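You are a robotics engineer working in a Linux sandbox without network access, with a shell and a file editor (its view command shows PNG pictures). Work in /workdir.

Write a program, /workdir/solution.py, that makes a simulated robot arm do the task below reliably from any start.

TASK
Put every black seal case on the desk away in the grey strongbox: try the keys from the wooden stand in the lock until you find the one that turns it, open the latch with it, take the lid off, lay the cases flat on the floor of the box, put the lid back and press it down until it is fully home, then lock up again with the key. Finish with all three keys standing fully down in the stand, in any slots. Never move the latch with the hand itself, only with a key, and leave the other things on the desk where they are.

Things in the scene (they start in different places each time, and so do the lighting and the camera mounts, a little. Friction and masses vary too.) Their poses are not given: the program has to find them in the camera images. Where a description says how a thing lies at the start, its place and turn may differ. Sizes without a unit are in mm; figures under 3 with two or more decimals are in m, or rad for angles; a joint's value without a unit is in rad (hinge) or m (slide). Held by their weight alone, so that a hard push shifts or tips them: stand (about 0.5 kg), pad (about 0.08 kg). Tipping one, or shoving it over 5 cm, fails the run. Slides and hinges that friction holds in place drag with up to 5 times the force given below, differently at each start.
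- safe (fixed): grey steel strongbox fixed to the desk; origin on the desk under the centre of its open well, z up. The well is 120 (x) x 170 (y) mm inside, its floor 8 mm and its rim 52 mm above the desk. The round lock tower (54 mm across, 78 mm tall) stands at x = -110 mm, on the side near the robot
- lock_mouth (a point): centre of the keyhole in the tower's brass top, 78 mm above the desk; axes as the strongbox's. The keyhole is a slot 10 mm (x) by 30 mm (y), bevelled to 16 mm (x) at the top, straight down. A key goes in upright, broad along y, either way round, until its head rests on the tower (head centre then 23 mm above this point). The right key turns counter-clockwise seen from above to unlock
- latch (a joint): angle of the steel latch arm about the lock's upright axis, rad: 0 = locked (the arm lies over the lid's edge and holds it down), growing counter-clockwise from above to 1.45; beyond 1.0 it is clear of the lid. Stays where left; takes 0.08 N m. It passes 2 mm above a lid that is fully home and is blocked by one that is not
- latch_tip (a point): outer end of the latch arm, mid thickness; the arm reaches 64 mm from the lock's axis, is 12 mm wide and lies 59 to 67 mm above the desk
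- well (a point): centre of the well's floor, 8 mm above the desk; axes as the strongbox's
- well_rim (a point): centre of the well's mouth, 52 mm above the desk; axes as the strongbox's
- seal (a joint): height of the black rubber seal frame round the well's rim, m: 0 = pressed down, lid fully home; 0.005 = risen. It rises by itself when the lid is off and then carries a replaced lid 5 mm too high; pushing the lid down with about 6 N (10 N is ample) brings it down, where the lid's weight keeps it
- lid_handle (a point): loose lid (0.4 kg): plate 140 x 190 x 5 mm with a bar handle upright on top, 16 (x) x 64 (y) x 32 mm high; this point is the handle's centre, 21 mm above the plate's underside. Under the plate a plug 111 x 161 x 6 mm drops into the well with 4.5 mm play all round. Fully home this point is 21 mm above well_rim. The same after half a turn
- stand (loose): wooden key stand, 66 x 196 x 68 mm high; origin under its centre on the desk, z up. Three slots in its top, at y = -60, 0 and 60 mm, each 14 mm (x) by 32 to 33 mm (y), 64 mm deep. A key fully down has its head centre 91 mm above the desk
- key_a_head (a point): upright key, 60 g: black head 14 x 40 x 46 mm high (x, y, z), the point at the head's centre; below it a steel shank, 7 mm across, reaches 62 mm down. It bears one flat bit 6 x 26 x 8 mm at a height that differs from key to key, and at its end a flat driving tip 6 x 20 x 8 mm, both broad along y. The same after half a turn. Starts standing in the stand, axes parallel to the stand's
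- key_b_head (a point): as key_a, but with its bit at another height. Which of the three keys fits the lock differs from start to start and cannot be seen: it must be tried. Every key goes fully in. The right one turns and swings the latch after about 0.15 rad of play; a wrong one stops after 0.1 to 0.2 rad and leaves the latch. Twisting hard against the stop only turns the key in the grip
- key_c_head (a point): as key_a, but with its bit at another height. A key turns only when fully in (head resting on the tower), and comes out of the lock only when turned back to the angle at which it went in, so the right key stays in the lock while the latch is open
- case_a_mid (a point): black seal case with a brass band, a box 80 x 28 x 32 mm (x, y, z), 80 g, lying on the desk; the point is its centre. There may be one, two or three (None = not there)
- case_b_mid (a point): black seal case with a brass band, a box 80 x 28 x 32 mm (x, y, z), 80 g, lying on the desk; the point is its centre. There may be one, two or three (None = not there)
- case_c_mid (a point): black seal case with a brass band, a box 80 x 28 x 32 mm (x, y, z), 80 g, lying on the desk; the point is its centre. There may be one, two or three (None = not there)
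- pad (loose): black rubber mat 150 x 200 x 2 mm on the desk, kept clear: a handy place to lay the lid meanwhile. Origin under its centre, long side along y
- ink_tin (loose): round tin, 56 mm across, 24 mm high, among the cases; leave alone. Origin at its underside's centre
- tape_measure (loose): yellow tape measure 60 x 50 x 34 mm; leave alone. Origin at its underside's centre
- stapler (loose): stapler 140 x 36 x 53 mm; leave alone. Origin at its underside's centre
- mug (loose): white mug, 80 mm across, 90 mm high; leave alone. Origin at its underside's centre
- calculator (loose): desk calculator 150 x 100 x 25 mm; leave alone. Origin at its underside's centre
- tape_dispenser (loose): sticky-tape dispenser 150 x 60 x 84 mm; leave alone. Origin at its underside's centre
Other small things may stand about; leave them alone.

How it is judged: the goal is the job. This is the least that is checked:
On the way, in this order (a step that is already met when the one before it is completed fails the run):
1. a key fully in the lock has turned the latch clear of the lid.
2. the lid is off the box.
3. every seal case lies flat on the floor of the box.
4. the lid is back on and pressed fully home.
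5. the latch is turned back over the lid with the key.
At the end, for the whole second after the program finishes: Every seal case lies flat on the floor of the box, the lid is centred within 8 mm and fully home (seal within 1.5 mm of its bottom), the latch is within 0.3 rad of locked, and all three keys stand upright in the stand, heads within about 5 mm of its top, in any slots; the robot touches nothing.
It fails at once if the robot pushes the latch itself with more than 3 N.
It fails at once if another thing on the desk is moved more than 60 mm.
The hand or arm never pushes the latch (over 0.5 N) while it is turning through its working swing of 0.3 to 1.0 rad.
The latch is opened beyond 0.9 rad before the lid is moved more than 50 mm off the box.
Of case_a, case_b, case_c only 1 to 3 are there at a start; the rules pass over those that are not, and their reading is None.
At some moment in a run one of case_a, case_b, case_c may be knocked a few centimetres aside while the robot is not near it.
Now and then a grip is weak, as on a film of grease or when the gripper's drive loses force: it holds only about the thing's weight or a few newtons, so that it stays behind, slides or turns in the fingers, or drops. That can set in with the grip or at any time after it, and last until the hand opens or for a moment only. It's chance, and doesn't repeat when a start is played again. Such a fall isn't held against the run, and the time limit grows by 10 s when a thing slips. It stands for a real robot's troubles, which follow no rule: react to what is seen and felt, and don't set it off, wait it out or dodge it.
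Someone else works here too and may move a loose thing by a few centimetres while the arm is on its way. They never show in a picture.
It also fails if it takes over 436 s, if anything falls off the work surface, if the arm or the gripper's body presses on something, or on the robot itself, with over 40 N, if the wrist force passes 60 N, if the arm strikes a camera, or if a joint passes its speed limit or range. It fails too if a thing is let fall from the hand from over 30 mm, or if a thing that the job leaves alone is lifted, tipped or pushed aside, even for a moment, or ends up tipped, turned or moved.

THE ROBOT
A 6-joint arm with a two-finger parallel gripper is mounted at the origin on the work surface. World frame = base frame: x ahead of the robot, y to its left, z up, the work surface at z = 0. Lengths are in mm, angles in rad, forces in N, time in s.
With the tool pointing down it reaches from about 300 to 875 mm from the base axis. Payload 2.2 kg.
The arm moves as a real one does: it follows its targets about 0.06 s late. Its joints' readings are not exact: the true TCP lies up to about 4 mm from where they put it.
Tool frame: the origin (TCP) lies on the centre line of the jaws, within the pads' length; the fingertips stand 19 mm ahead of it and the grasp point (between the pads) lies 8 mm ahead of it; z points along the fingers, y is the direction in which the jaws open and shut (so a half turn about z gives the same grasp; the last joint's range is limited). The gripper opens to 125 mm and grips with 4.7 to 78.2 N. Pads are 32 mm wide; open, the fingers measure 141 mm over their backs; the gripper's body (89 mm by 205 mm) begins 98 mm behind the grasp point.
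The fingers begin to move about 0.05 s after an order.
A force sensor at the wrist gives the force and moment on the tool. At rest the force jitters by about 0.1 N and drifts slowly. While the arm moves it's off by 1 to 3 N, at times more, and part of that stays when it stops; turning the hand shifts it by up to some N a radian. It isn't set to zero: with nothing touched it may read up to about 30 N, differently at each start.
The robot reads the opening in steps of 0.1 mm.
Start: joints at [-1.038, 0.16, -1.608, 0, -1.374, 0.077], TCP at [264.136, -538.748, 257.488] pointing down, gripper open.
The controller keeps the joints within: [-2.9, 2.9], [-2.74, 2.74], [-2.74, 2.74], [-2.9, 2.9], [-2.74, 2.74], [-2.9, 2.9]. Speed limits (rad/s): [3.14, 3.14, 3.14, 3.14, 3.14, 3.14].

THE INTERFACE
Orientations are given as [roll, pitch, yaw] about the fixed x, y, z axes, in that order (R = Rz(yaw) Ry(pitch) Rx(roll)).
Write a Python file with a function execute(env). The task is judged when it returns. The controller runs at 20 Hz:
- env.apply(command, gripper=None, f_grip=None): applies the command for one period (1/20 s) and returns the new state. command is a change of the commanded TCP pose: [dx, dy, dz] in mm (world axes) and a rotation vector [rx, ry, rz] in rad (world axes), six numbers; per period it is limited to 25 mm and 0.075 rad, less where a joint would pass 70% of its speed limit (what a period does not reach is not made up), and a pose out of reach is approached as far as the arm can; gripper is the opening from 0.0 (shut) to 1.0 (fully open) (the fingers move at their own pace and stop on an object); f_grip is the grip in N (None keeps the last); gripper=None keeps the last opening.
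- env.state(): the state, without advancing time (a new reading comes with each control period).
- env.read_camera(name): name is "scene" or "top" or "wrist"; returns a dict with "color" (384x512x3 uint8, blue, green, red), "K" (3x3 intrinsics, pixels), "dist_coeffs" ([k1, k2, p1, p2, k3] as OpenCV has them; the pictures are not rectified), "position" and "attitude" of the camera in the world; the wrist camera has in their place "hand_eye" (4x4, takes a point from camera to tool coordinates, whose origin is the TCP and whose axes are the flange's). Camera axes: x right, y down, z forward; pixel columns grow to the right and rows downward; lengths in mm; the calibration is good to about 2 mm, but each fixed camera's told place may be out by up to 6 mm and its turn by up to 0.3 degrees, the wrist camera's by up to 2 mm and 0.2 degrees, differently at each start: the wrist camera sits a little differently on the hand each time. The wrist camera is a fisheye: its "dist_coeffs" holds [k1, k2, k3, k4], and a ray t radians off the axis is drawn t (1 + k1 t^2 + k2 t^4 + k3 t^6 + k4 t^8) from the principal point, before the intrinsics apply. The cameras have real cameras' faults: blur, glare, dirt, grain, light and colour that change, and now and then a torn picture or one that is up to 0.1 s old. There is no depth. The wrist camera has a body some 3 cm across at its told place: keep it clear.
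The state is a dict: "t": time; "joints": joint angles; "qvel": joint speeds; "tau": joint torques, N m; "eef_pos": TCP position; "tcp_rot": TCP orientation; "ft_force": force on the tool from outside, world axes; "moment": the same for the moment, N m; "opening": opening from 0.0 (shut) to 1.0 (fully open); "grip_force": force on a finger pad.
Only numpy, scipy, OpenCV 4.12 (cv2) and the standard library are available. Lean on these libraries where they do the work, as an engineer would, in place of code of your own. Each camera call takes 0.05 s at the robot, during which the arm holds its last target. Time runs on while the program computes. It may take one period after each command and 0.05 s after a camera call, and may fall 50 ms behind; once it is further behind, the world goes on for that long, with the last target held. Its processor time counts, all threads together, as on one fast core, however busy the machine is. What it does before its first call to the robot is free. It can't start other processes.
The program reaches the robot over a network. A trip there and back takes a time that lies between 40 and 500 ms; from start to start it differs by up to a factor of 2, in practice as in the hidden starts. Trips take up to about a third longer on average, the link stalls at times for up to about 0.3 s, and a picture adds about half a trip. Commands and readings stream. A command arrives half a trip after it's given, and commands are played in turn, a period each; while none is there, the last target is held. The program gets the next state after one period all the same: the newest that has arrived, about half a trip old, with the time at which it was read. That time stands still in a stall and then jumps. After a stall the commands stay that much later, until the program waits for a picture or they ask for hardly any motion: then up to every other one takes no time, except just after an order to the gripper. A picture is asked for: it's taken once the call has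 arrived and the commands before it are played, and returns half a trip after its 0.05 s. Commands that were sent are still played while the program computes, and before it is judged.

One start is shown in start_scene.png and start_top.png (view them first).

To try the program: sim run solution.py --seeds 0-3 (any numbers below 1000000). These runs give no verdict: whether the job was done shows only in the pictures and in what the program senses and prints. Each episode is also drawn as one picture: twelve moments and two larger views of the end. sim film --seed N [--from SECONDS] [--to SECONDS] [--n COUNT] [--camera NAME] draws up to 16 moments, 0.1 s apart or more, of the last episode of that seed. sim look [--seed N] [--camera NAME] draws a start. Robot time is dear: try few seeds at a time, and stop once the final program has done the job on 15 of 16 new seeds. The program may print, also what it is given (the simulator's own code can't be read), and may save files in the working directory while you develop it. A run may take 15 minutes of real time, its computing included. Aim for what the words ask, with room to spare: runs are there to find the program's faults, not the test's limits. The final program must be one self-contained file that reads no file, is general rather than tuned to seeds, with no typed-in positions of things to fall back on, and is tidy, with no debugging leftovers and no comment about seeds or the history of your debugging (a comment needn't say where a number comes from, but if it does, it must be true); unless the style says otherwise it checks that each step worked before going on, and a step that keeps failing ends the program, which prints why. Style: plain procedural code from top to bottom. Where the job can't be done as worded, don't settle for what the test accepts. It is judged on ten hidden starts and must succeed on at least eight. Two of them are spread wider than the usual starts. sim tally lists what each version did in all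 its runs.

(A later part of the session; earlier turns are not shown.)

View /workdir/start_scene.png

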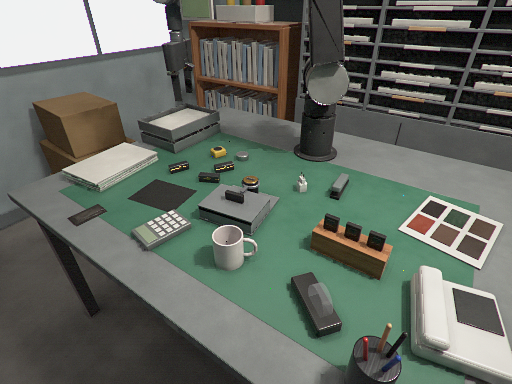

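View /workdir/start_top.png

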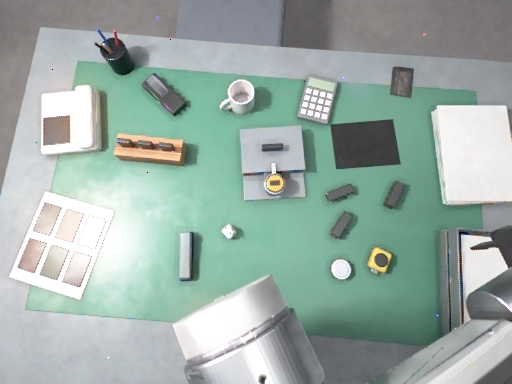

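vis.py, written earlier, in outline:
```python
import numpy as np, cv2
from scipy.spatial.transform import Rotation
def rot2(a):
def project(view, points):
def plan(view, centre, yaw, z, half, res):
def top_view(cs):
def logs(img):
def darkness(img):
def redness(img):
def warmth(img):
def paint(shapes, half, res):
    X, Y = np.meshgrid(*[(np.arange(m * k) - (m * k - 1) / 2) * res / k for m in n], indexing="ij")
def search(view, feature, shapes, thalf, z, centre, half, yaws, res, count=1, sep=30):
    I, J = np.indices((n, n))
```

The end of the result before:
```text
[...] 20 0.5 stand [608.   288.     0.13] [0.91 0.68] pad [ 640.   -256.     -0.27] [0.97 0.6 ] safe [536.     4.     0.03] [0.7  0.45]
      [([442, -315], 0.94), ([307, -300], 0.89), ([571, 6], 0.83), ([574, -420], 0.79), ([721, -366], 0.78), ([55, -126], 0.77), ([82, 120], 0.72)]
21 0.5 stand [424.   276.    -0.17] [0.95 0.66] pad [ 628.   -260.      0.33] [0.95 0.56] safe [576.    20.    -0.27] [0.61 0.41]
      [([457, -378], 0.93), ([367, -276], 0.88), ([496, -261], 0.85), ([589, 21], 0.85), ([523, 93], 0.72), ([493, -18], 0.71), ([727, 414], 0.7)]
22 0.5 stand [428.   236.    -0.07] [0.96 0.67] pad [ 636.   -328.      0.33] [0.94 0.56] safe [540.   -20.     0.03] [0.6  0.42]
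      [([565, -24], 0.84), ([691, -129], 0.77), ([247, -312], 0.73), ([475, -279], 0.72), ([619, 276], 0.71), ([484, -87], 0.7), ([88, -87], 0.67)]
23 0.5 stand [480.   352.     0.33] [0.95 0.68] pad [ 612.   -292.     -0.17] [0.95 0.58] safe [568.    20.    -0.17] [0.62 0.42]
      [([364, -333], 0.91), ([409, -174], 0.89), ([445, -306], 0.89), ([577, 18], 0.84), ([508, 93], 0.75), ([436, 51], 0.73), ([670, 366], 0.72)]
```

```bash
cd /workdir; cat vis.py > probe3.py; cat >> probe3.py <<'E'
import pickle
def execute(env):
    np.set_printoptions(precision=3,suppress=True,linewidth=200)
    cs=[env.read_camera('top') for i in range(2)]
    v=top_view(cs); C=np.array([520.,0]); A=np.arange(-np.pi/2,np.pi/2,.1)
    st=search(v,redness,[(0,0,72,204,1)],(56,122),50,C,520,A,4,1,150)[0][0]
    pad=search(v,darkness,[(0,0,150,200,1)],(90,115),2,C,520,A,4,2,150)[0][0]
    sf=search(v,safe_feat,SAFE,(145,110),65,C,320,A,4,2,150)[0][0]
    case=[k[0] for k in search(v,darkness,[(0,0,83,33,1)],(60,33),22,C,520,A,3,7) if k[0][1]<-130][0]
    sf[:2]+=rot2(sf[2])@[20,0]
    p=np.array([264.136, -538.748, 257.488]); R=Rotation.from_euler('xyz',[np.pi,0,-1.115])
    out=[]
    def move(q,yaw):
        nonlocal p,R
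        R1=Rotation.from_euler('xyz',[np.pi,0,yaw]); rv=(R1*R.inv()).as_rotvec(); d=np.array(q)-p
        n=int(max(np.linalg.norm(d)/18,np.linalg.norm(rv)/.06,6)*1.5)
        u=np.linspace(0,1,n+1); u=u*u*(3-2*u)
        for k in range(n):
            w=u[k+1]-u[k]; env.apply(np.r_[d*w,rv*w])
        p=p+d;R=R1
        for k in range(8): env.apply(np.zeros(6))
    def look(name,xy,z,yaw,off=83):
        move(np.r_[xy-rot2(yaw)@[off,10],z],yaw)
        c=[env.read_camera('wrist') for i in range(2)]; s=env.state()
        print(name,s['t'],s['eef_pos']-p,s['ft_force'],s['moment'])
        out.append((name,c,s,np.r_[xy,yaw]))
    look('survey',np.array([470,-300.]),330,0)
    look('case',case[:2],130,case[2]); look('case',case[:2],75,case[2])
    look('pad',pad[:2],200,pad[2])
    look('lid',sf[:2],140,sf[2])
    lock=sf[:2]+rot2(sf[2])@[-110,0]
    look('lock',lock,130,sf[2]);look('lock',lock,130,sf[2]+np.pi/2);look('lock',lock,130,sf[2]);look('lock',lock,130,sf[2]-np.pi/2)
    look('lock',lock,170,sf[2],20)
    look('stand',st[:2],170,st[2]);look('stand',st[:2]+rot2(st[2])@[0,60],150,st[2])
    tag='%d'%(abs(cs[0]['position'][0])*1000); print('TAG',tag)
    pickle.dump(out,open('d/w_%s.pkl'%tag,'wb'))
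E
sim run probe3.py --seeds 0,6,8,11,18,20 > o.txt; head -32 o.txt; python3 - <<'E'
import re,os
t=open('/workdir/o.txt').read()
for s,tag in re.findall(r'seed (\d+): ran.*?TAG (\d+)',t,re.S): os.rename(f'/workdir/d/w_{tag}.pkl',f'/workdir/d/w{s}.pkl')
E
python3 -c "
import cv2,numpy as np,pickle
rows=[]
for s in [0,6,8,11,18,20]:
  o=pickle.load(open(f'd/w{s}.pkl','rb'))
  rows.append(np.hstack([o[i][1][0]['color'][:330] for i in (0,2,4,11)]))
cv2.imwrite('m.png',np.vstack(rows))"
```

View /workdir/m.png

```text
seed 0: ran (29.84 s, 0.49 s of it while the program computed)
  peaks (forces smoothed over 0.04 s; joint_speed as a share of its limit): {'wrist_N': 4.47, 'joint_speed': 0.44}
  printed:
    survey 3.3667 [-0.132  0.003 -0.031] [  4.164   9.371 -16.527] [ 0.186 -0.08  -0.006]
    case 5.325 [ 0.302 -0.305  0.359] [  4.697   9.844 -16.65 ] [ 0.217 -0.034  0.04 ]
    case 6.7917 [0.243 0.03  0.047] [  4.612   9.986 -16.604] [ 0.234 -0.033  0.027]
    pad 8.9583 [-0.145  0.091 -0.014] [  4.433   9.461 -16.519] [ 0.182 -0.147 -0.051]
    lid 11.4667 [-0.389 -0.09  -0.35 ] [  4.168   9.821 -16.735] [ 0.202 -0.049 -0.001]
    lock 12.9333 [0.334 0.033 0.102] [  4.351   9.94  -16.574] [ 0.206 -0.062  0.017]
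    lock 15.8917 [-0.085 -0.113 -0.096] [  4.385   8.735 -16.505] [ 0.256 -0.263 -0.097]
    lock 18.85 [ 0.056 -0.     0.029] [  4.533   9.675 -16.429] [ 0.2   -0.069 -0.001]
    lock 21.8083 [-0.047  0.027 -0.026] [  5.326   9.788 -16.666] [ 0.4   -0.017  0.115]
    lock 24.7667 [ 0.045 -0.01   0.026] [  4.425   9.764 -16.506] [ 0.22  -0.052  0.013]
    stand 26.9167 [-0.243 -0.196 -0.031] [  4.231   9.636 -16.604] [ 0.182 -0.091 -0.009]
    stand 28.4583 [0.184 0.302 0.283] [  3.979   9.871 -16.717] [ 0.164 -0.097 -0.014]
    TAG 243418
seed 6: ran (35.46 s, 0.47 s of it while the program computed)
  peaks (forces smoothed over 0.04 s; joint_speed as a share of its limit): {'wrist_N': 4.32, 'joint_speed': 0.43}; upsets: ['case_a knocked at 21.8 s']
  printed:
    survey 4.1583 [-0.103  0.    -0.001] [-5.64  13.122  1.409] [ 0.375  0.198 -0.44 ]
    case 6.625 [ 0.228 -0.091  0.16 ] [-5.797 13.146  1.406] [ 0.366  0.22  -0.486]
    case 8.5333 [ 0.369 -0.075  0.16 ] [-5.978 13.166  1.455] [ 0.372  0.235 -0.478]
    pad 11.1333 [-0.15   0.165 -0.01 ] [-5.93  13.007  1.753] [ 0.359  0.225 -0.505]
    lid 14.0917 [-0.039 -0.093 -0.048] [-5.622 13.067  1.433] [ 0.378  0.201 -0.464]
    lock 15.9917 [0.423 0.041 0.321] [-5.682 13.164  1.474] [ 0.364  0.212 -0.469]
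    lock 19.4167 [-0.069  0.006 -0.016] [-5.81  12.485  1.846] [0.363 0.163 0.188]
    lock 22.8167 [ 0.026 -0.068  0.017] [-5.903 13.094  1.329] [ 0.358  0.206 -0.467]
    lock 26.2333 [-0.034  0.115 -0.006] [-5.215 13.095  1.507] [ 0.414  0.212 -0.215]
    lock 29.6417 [ 0.008 -0.021  0.003] [-5.56  13.232  1.386] [ 0.367  0.22  -0.458]
    stand 32.0917 [-0.201 -0.104  0.096] [-5.848 13.214  1.51 ] [ 0.346  0.215 -0.388]
    stand 34.0 [0.195 0.092 0.137] [-5.899 12.988  1.774] [ 0.356  0.183 -0.38 ]
    TAG 263032
```

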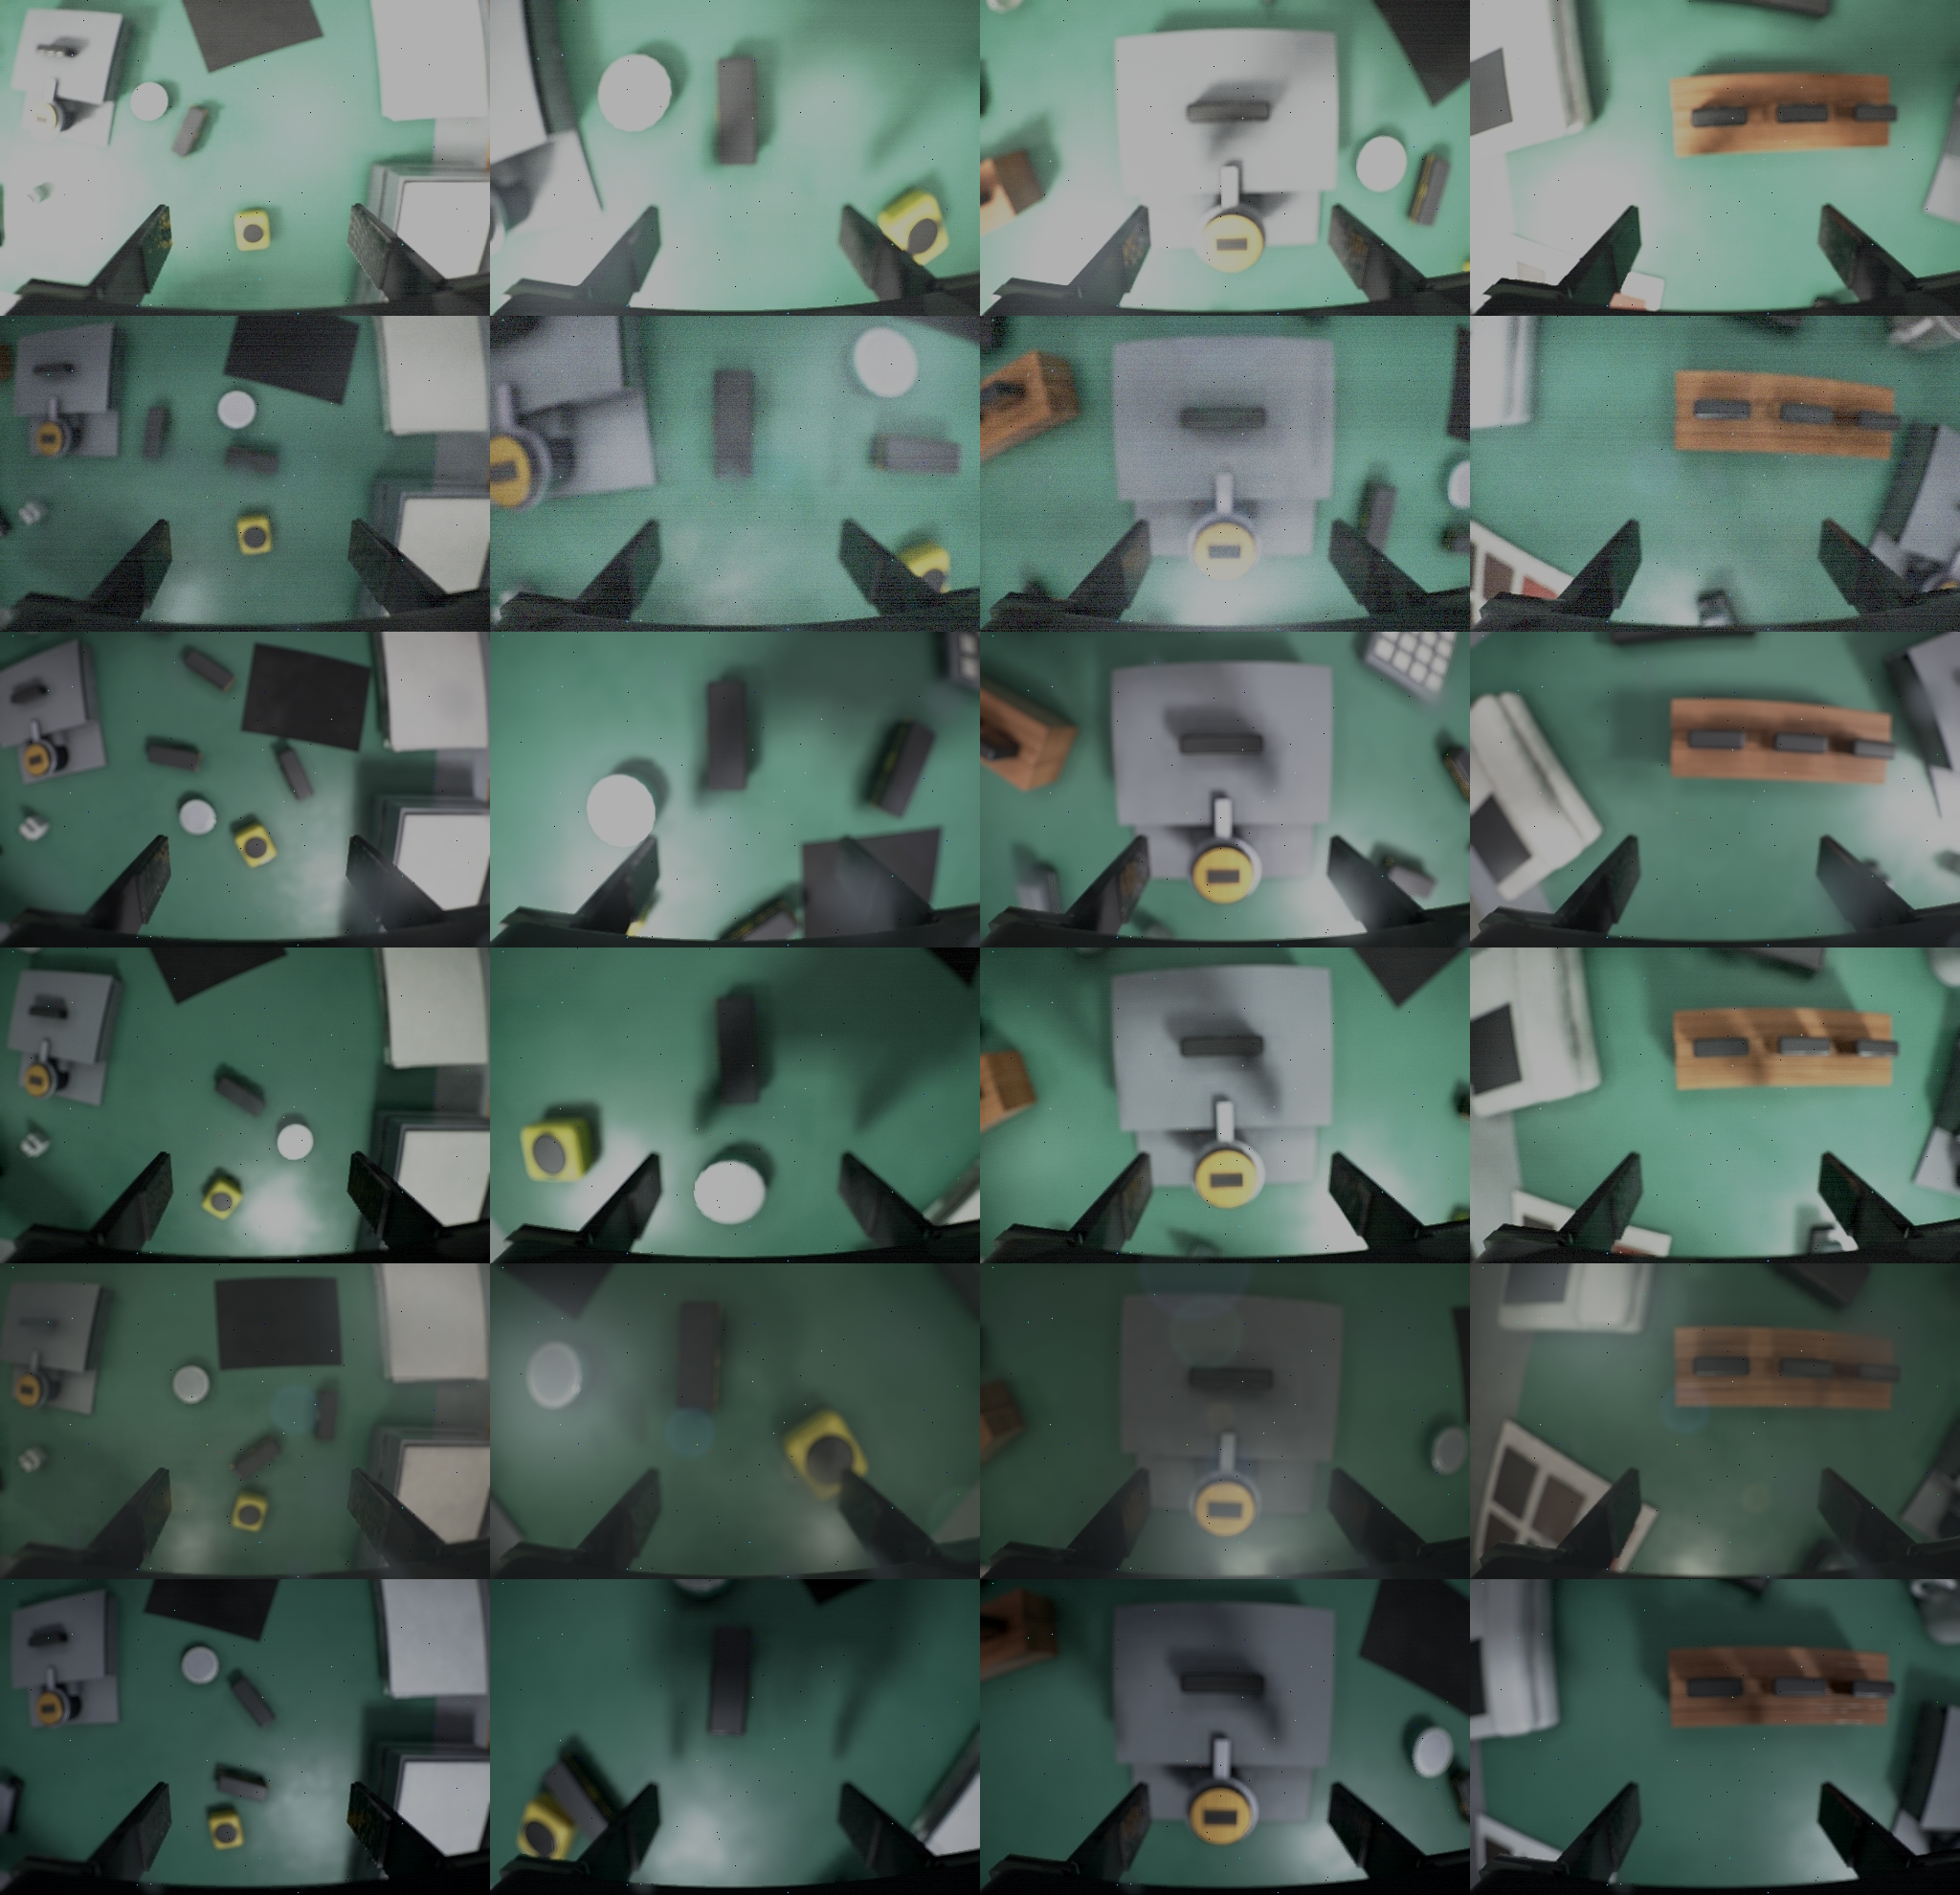

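```bash
cd /workdir; cat >> vis.py <<'E'
def wrist_view(cs, s):
    c = cs[0]; R = Rotation.from_euler("xyz", s["tcp_rot"]).as_matrix(); H = np.array(c["hand_eye"])
    img = np.mean([cv2.medianBlur(k["color"], 3) for k in cs], 0).astype(np.float32)
    return dict(img=img, K=c["K"], dist=c["dist_coeffs"], fisheye=True, pos=s["eef_pos"] + R @ H[:3, 3], rot=R @ H[:3, :3])
E
cat > v3.py <<'E'
from vis import *
import pickle
def nm(f): 
    lo,hi=np.percentile(f,[1,99]); return np.dstack([np.clip((f-lo)/(hi-lo),0,1)*255]*3)
rows=[]
for s in [0,6,8,11,18,20]:
  o=pickle.load(open(f'd/w{s}.pkl','rb')); row=[]
  for i,z,half,res in [(5,78,40,.4),(11,114,40,.4),(2,32,60,.6)]:
    n,c,st,p=o[i]; v=wrist_view(c,st)
    im=plan(v,p[:2],p[2],z,(half,half),res)[:199,:199]
    row+=[im*255/np.percentile(im,99.5),nm(redness(im)),nm(warmth(im))]
  rows.append(np.hstack(row))
cv2.imwrite('m.png',np.vstack(rows).clip(0,255).astype('u1'))
E
python3 v3.py; grep -E "upsets|lock" o.txt
```

View /workdir/m.png

```text
    lock 12.9333 [0.334 0.033 0.102] [  4.351   9.94  -16.574] [ 0.206 -0.062  0.017]
    lock 15.8917 [-0.085 -0.113 -0.096] [  4.385   8.735 -16.505] [ 0.256 -0.263 -0.097]
    lock 18.85 [ 0.056 -0.     0.029] [  4.533   9.675 -16.429] [ 0.2   -0.069 -0.001]
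    lock 21.8083 [-0.047  0.027 -0.026] [  5.326   9.788 -16.666] [ 0.4   -0.017  0.115]
    lock 24.7667 [ 0.045 -0.01   0.026] [  4.425   9.764 -16.506] [ 0.22  -0.052  0.013]
  peaks (forces smoothed over 0.04 s; joint_speed as a share of its limit): {'wrist_N': 4.32, 'joint_speed': 0.43}; upsets: ['case_a knocked at 21.8 s']
    lock 15.9917 [0.423 0.041 0.321] [-5.682 13.164  1.474] [ 0.364  0.212 -0.469]
    lock 19.4167 [-0.069  0.006 -0.016] [-5.81  12.485  1.846] [0.363 0.163 0.188]
    lock 22.8167 [ 0.026 -0.068  0.017] [-5.903 13.094  1.329] [ 0.358  0.206 -0.467]
    lock 26.2333 [-0.034  0.115 -0.006] [-5.215 13.095  1.507] [ 0.414  0.212 -0.215]
    lock 29.6417 [ 0.008 -0.021  0.003] [-5.56  13.232  1.386] [ 0.367  0.22  -0.458]
  peaks (forces smoothed over 0.04 s; joint_speed as a share of its limit): {'wrist_N': 4.23, 'joint_speed': 0.43}; upsets: ['case_a was moved 16 mm at 4.9 s', 'case_c knocked at 17.2 s']
    lock 15.3417 [-0.019  0.149 -0.554] [0.49  0.924 8.492] [ 0.089  0.126 -0.019]
    lock 18.4083 [-0.035 -0.002 -0.022] [0.44  1.56  8.085] [-0.11   0.09  -0.002]
    lock 21.4833 [ 0.057 -0.089  0.032] [0.265 0.637 8.337] [ 0.075  0.128 -0.01 ]
    lock 24.5583 [-0.066  0.133 -0.015] [-0.511  0.623  8.218] [ 0.128 -0.056  0.016]
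    lock 27.6333 [0.163 0.019 0.16 ] [0.329 0.689 8.145] [ 0.083  0.136 -0.015]
    lock 12.8917 [ 0.266 -0.025  0.062] [-7.364  4.827 -5.621] [-0.023  0.033  0.044]
    lock 15.85 [-0.014 -0.059 -0.011] [-7.687  5.149 -5.541] [-0.057 -0.027  0.083]
    lock 18.8 [ 0.065 -0.037  0.033] [-7.692  4.773 -5.972] [-0.013  0.04   0.07 ]
    lock 21.7583 [-0.071  0.064 -0.032] [-8.154  4.855 -5.703] [ 0.05  -0.012 -0.088]
    lock 24.7167 [0.025 0.056 0.014] [-7.918  4.691 -5.622] [-0.003  0.035  0.051]
  peaks (forces smoothed over 0.04 s; joint_speed as a share of its limit): {'wrist_N': 4.45, 'joint_speed': 0.44}; upsets: ['case_b was moved 35 mm at 4.3 s', 'case_b knocked at 8.6 s']
    lock 13.55 [0.398 0.025 0.197] [-5.531 -9.768  0.841] [0.009 0.028 0.325]
    lock 16.575 [-0.042 -0.092 -0.03 ] [-5.046 -9.468  0.795] [0.008 0.054 0.201]
    lock 19.5917 [ 0.052 -0.036  0.027] [-5.392 -9.314  0.577] [0.018 0.031 0.311]
    lock 22.6083 [-0.061  0.082 -0.02 ] [-5.535 -9.275  0.595] [-0.021  0.02  -0.19 ]
    lock 25.6333 [0.024 0.056 0.015] [-5.522 -9.498  0.885] [0.01  0.042 0.31 ]
  peaks (forces smoothed over 0.04 s; joint_speed as a share of its limit): {'wrist_N': 4.27, 'joint_speed': 0.52}; upsets: ['case_a was moved 26 mm at 4.5 s']
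    lock 14.5167 [0.404 0.106 0.284] [10.565 -2.543  2.171] [-0.062 -0.09   0.24 ]
    lock 17.7833 [-0.02  -0.004 -0.01 ] [10.809 -3.315  1.858] [-0.009 -0.134  0.012]
    lock 21.0417 [ 0.037 -0.094  0.024] [10.771 -2.664  2.335] [-0.071 -0.094  0.244]
    lock 24.3 [-0.057  0.17  -0.014] [11.216 -2.357  1.84 ] [-0.012 -0.056 -0.022]
    lock 27.5583 [0.167 0.147 0.099] [10.752 -2.559  2.267] [-0.062 -0.081  0.236]
```

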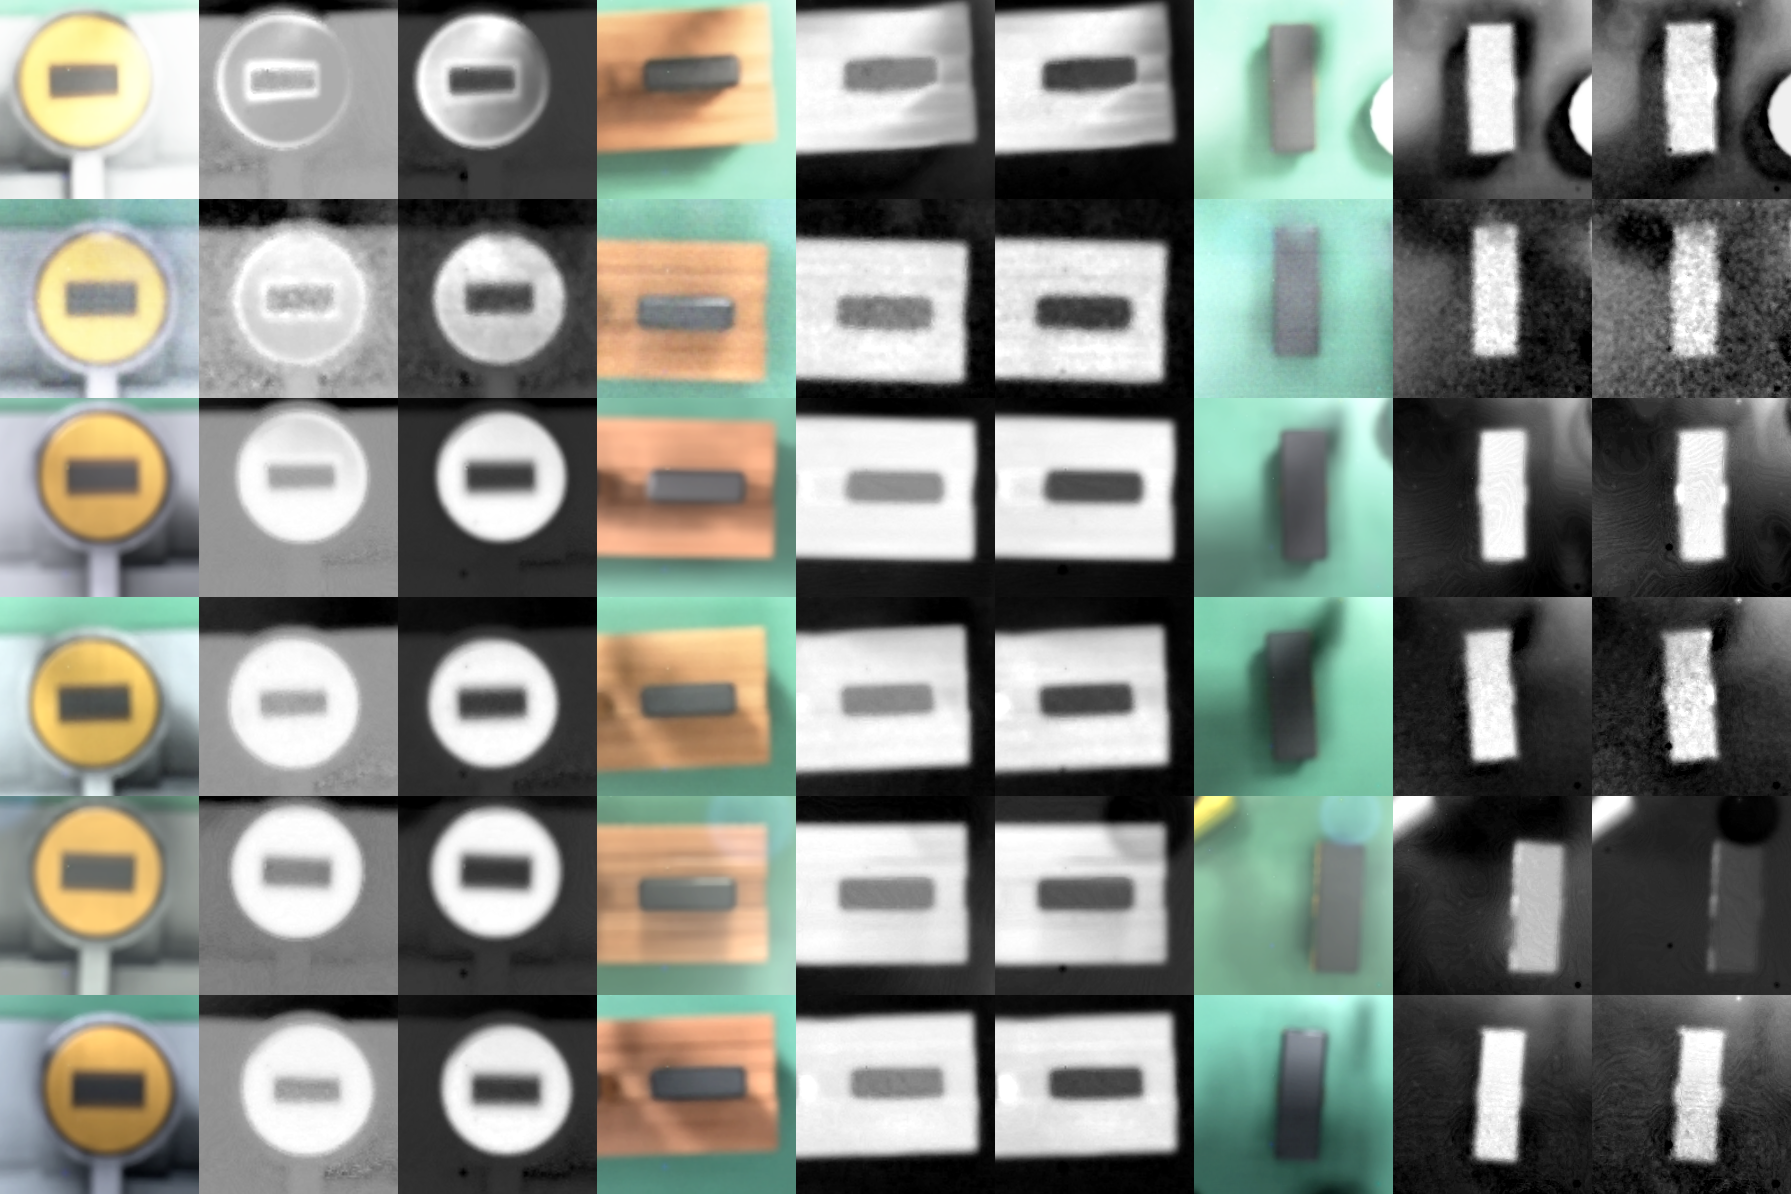

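```bash
cd /workdir; cat >> vis.py <<'E'
from scipy.optimize import least_squares
def rect_outline(lx, ly, step=3.0, at=(0, 0)):
    rows = []
    for s in (-1, 1):
        rows += [(s * lx / 2, y, s, 0) for y in np.linspace(-ly / 2 + 3, ly / 2 - 3, int(ly / step))]
        rows += [(x, s * ly / 2, 0, s) for x in np.linspace(-lx / 2 + 3, lx / 2 - 3, int(lx / step))]
    return np.array(rows) + [*at, 0, 0]
def disc_outline(d):
    a = np.arange(0, 2 * np.pi, 0.12); n = np.c_[np.cos(a), np.sin(a)]
    return np.c_[n * d / 2, n]
def fit_outline(view, feature, outline, z, pose, reaches=(6, 3)):
    pose = np.array(pose, float)
    f = cv2.GaussianBlur(feature(view["img"]), (0, 0), 1.0)
    for reach in reaches:
        pts = outline[:, :2] @ rot2(pose[2]).T; nrm = outline[:, 2:] @ rot2(pose[2]).T
        d = np.arange(-reach - 1, reach + 1.01, .25)
        xy = pose[:2] + pts[:, None] + d[None, :, None] * nrm[:, None]
        uv = project(view, np.c_[xy.reshape(-1, 2), np.full(xy.size // 2, z)]).reshape(xy.shape).astype(np.float32)
        prof = cv2.remap(f, uv, None, cv2.INTER_LINEAR, borderMode=cv2.BORDER_REPLICATE)
        g = prof[:, :-8] - prof[:, 8:]; d = d[4:-4]
        peak = g.max(1)
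        w = np.maximum(g - .7 * peak[:, None], 0) * (abs(d - d[g.argmax(1), None]) < 2) + 1e-9
        off = (w * d).sum(1) / w.sum(1)
        ok = peak > max(.3 * np.median(peak), .008)
        A = np.c_[nrm, (pts[:, 0] * nrm[:, 1] - pts[:, 1] * nrm[:, 0]) / 50, np.ones(len(pts))]
        sol = least_squares(lambda x: np.r_[(A @ x - off)[ok], .1 * x], np.zeros(4), loss="cauchy", f_scale=.6).x
        pose += sol[:3] / [1, 1, 50]
    return pose, np.mean(ok & (abs(A @ sol - off) < 1.0)), sol[3]
E
cat > v4.py <<'E'
from vis import *
import pickle,time
np.set_printoptions(precision=3,suppress=True,linewidth=200)
cool=lambda im:-warmth(im)
for s in [0,6,8,11,18,20]:
  o=pickle.load(open(f'd/w{s}.pkl','rb')); print('seed',s)
  V=[wrist_view(c,st) for n,c,st,p in o]; P=[k[3] for k in o]
  def go(i,feat,shapes,th,ol,z,yaws,res=1.5):
    t=time.time()
    (p,sc),=search(V[i],feat,shapes,th,z,P[i][:2],45,P[i][2]+np.array(yaws),res)
    r=fit_outline(V[i],feat,ol,z,p); print('  ',o[i][0],round(float(sc),2),r[0],np.round(r[1:],2),round(time.time()-t,2)); return r[0]
  Y=np.arange(-.3,.31,.05)
  for i in(1,2):go(i,redness,[(0,0,80,28,1)],(52,26),rect_outline(80,28),32,Y)
  go(3,redness,[(0,0,150,200,1)],(85,110),rect_outline(150,200),2,Y,3)
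  ol=rect_outline(140,190); ol=ol[ol[:,2]>-.5]
  l=go(4,redness,[(-30,0,200,190,1)],(85,110),ol,57,Y,3)
  print('     lock from lid',l[:2]+rot2(l[2])@[-110,0])
  go(4,lambda im:-logs(im)[1],[(0,0,16,64,1)],(16,40),rect_outline(16,64),89,Y)
  L=[go(i,warmth,[(0,0,52,None,1),(0,0,16,30,0)],(34,34),np.r_[disc_outline(52),rect_outline(16,30)*[1,1,-1,-1]],78,[0]) for i in range(5,10)]
  for i in (10,11): st=go(i,redness,[(0,0,66,196,1)],(45,110),rect_outline(66,196),68,Y,2) if i==10 else fit_outline(V[i],redness,rect_outline(66,196),68,st)[0]
  print('     ',st,'slot',st[:2]+rot2(st[2])@[0,60])
  go(11,cool,[(0,0,14,40,1)],(16,28),rect_outline(14,40),114,Y,1)
E
python3 v4.py
```

```text
seed 0
   case 0.91 [ 426.113 -213.678   -0.437] [ 0.73 -0.49] 0.03
   case 0.94 [ 426.762 -214.166   -0.455] [ 0.83 -0.59] 0.01
   pad 0.87 [ 618.577 -310.626    0.341] [ 0.99 -2.49] 0.02
   lid 0.9 [565.964  -9.749  -0.241] [0.95 0.93] 0.02
     lock from lid [459.141  16.496]
   lid 0.76 [567.227  -9.695  -0.243] [ 0.79 -0.26] 0.02
   lock 0.82 [460.092  16.25   -0.495] [0.75 0.77] 0.01
   lock 0.7 [461.753  16.407   1.3  ] [0.59 0.9 ] 0.01
   lock 0.82 [459.709  16.45   -0.495] [0.71 0.69] 0.01
   lock 0.78 [460.424  17.894  -1.954] [0.64 0.59] 0.01
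   lock 0.69 [458.983  16.252  -0.581] [0.67 1.59] 0.01
   stand 0.86 [556.834 322.725   0.092] [0.85 1.29] 0.02
      [556.698 322.264   0.087] slot [551.513 382.04 ]
   stand 0.87 [551.819 381.128   0.086] [ 0.91 -0.81] 0.02
seed 6
   case 0.95 [ 448.837 -159.939   -0.165] [ 0.84 -0.5 ] 0.02
   case 0.95 [ 448.697 -159.746   -0.17 ] [ 0.87 -0.79] 0.01
   pad 0.93 [ 588.927 -378.311   -0.233] [ 0.88 -2.03] 0.02
   lid 0.97 [563.649  -4.357  -0.061] [0.99 0.8 ] 0.02
     lock from lid [453.853   2.354]
   lid 0.89 [562.826  -2.948  -0.047] [0.75 0.5 ] 0.01
   lock 0.94 [454.012   2.701  -0.265] [0.77 0.16] 0.01
   lock 0.83 [455.241   4.092   1.464] [ 0.64 -0.05] 0.01
   lock 0.94 [453.708   2.377   0.133] [0.75 0.07] 0.01
   lock 0.83 [452.862   2.883  -1.664] [0.64 0.19] 0.01
   lock 0.93 [452.835   2.289  -0.161] [ 0.77 -0.11] 0.01
   stand 0.91 [596.852 248.937   0.205] [0.99 0.89] 0.02
      [597.183 247.735   0.208] slot [584.792 306.441]
   stand 0.96 [584.578 307.119   0.202] [ 0.97 -0.56] 0.02
seed 8
   case 0.96 [ 435.782 -189.063    1.35 ] [ 0.93 -0.81] 0.02
   case 0.96 [ 436.076 -189.327    1.338] [ 0.87 -0.81] 0.02
   pad 0.93 [ 532.907 -401.436   -0.149] [ 0.99 -2.34] 0.02
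   lid 0.95 [554.792  47.939   0.142] [1.   0.73] 0.02
     lock from lid [445.901  32.361]
   lid 0.8 [555.812  48.81    0.119] [ 0.92 -0.3 ] 0.01
   lock 0.95 [445.998  32.38   -0.098] [ 0.75 -0.2 ] 0.01
   lock 0.83 [446.837  32.953   1.698] [ 0.6  -0.06] 0.01
   lock 0.95 [445.934  32.27   -0.093] [ 0.72 -0.23] 0.01
   lock 0.83 [446.644  32.288  -1.481] [0.61 0.  ] 0.01
   lock 0.92 [445.927  32.268  -0.136] [0.72 0.22] 0.01
   stand 0.93 [561.978 305.471  -0.394] [0.98 0.8 ] 0.02
      [562.06  305.007  -0.391] slot [584.905 360.487]
   stand 0.97 [585.163 360.939  -0.387] [ 1.  -0.6] 0.01
seed 11
   case 0.96 [ 400.199 -292.094    1.008] [ 0.8  -0.75] 0.02
   case 0.97 [ 400.932 -292.817    0.995] [ 0.87 -1.09] 0.02
   pad 0.94 [ 654.413 -247.787    0.438] [ 1.   -2.41] 0.02
   lid 0.96 [545.705   7.775  -0.234] [1.   0.05] 0.02
     lock from lid [438.712  33.323]
   lid 0.76 [545.704   7.446  -0.254] [ 0.87 -0.37] 0.01
   lock 0.95 [438.913  33.171  -0.498] [ 0.72 -0.3 ] 0.01
   lock 0.82 [441.651  33.927   1.179] [ 0.64 -0.37] 0.01
   lock 0.94 [438.534  33.325  -0.518] [ 0.72 -0.4 ] 0.01
   lock 0.83 [439.879  36.137  -2.323] [ 0.65 -0.06] 0.01
   lock 0.89 [438.84   33.272  -0.546] [0.72 0.05] 0.01
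   stand 0.94 [579.429 328.01    0.072] [0.96 0.79] 0.02
      [579.107 327.873   0.071] slot [574.838 387.721]
   stand 0.95 [575.402 388.475   0.068] [ 0.97 -0.92] 0.02
seed 18
   case 0.94 [ 351.591 -303.6     -0.918] [0.8 0.6] 0.02
   case 0.93 [ 352.781 -305.056   -0.916] [0.79 0.81] 0.02
   pad 0.95 [ 541.592 -354.644    0.061] [ 0.99 -1.98] 0.02
   lid 0.95 [556.655  25.487  -0.209] [0.99 0.61] 0.02
     lock from lid [449.045  48.294]
   lid 0.89 [556.125  25.095  -0.184] [0.71 0.34] 0.01
   lock 0.96 [449.556  47.974  -0.075] [ 0.81 -0.01] 0.01
   lock 0.83 [451.311  48.833   1.424] [ 0.64 -0.06] 0.01
   lock 0.95 [449.214  48.048  -0.049] [ 0.8 -0.1] 0.01
   lock 0.82 [449.659  49.863  -1.717] [ 0.64 -0.04] 0.01
   lock 0.96 [448.408  48.181  -0.019] [0.76 0.2 ] 0.01
   stand 0.92 [548.598 372.038   0.334] [1.   0.79] 0.02
      [548.576 371.232   0.333] slot [528.936 427.926]
   stand 0.95 [528.951 428.733   0.338] [ 1.  -0.5] 0.01
seed 20
   case 0.96 [ 438.414 -311.558    0.659] [ 0.93 -1.  ] 0.02
   case 0.94 [ 439.394 -312.438    0.659] [ 1.   -1.22] 0.02
   pad 0.95 [ 632.151 -250.217   -0.298] [ 1.   -2.36] 0.02
   lid 0.96 [553.551   5.772   0.014] [1.   0.71] 0.02
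     lock from lid [443.561   4.253]
   lid 0.79 [554.318   7.076  -0.006] [ 0.81 -0.09] 0.01
   lock 0.95 [443.718   4.502   0.276] [ 0.71 -0.22] 0.01
   lock 0.84 [444.22    5.969   1.6  ] [ 0.64 -0.18] 0.01
   lock 0.95 [443.319   4.492   0.291] [ 0.71 -0.33] 0.01
   lock 0.84 [443.338   4.518  -0.222] [0.73 0.  ] 0.01
   lock 0.94 [443.277   4.671   0.287] [0.7  0.08] 0.01
   stand 0.94 [604.177 287.604   0.16 ] [1.   0.61] 0.02
      [604.778 287.558   0.16 ] slot [595.196 346.788]
   stand 0.96 [595.417 347.112   0.146] [ 1.  -0.9] 0.01
```

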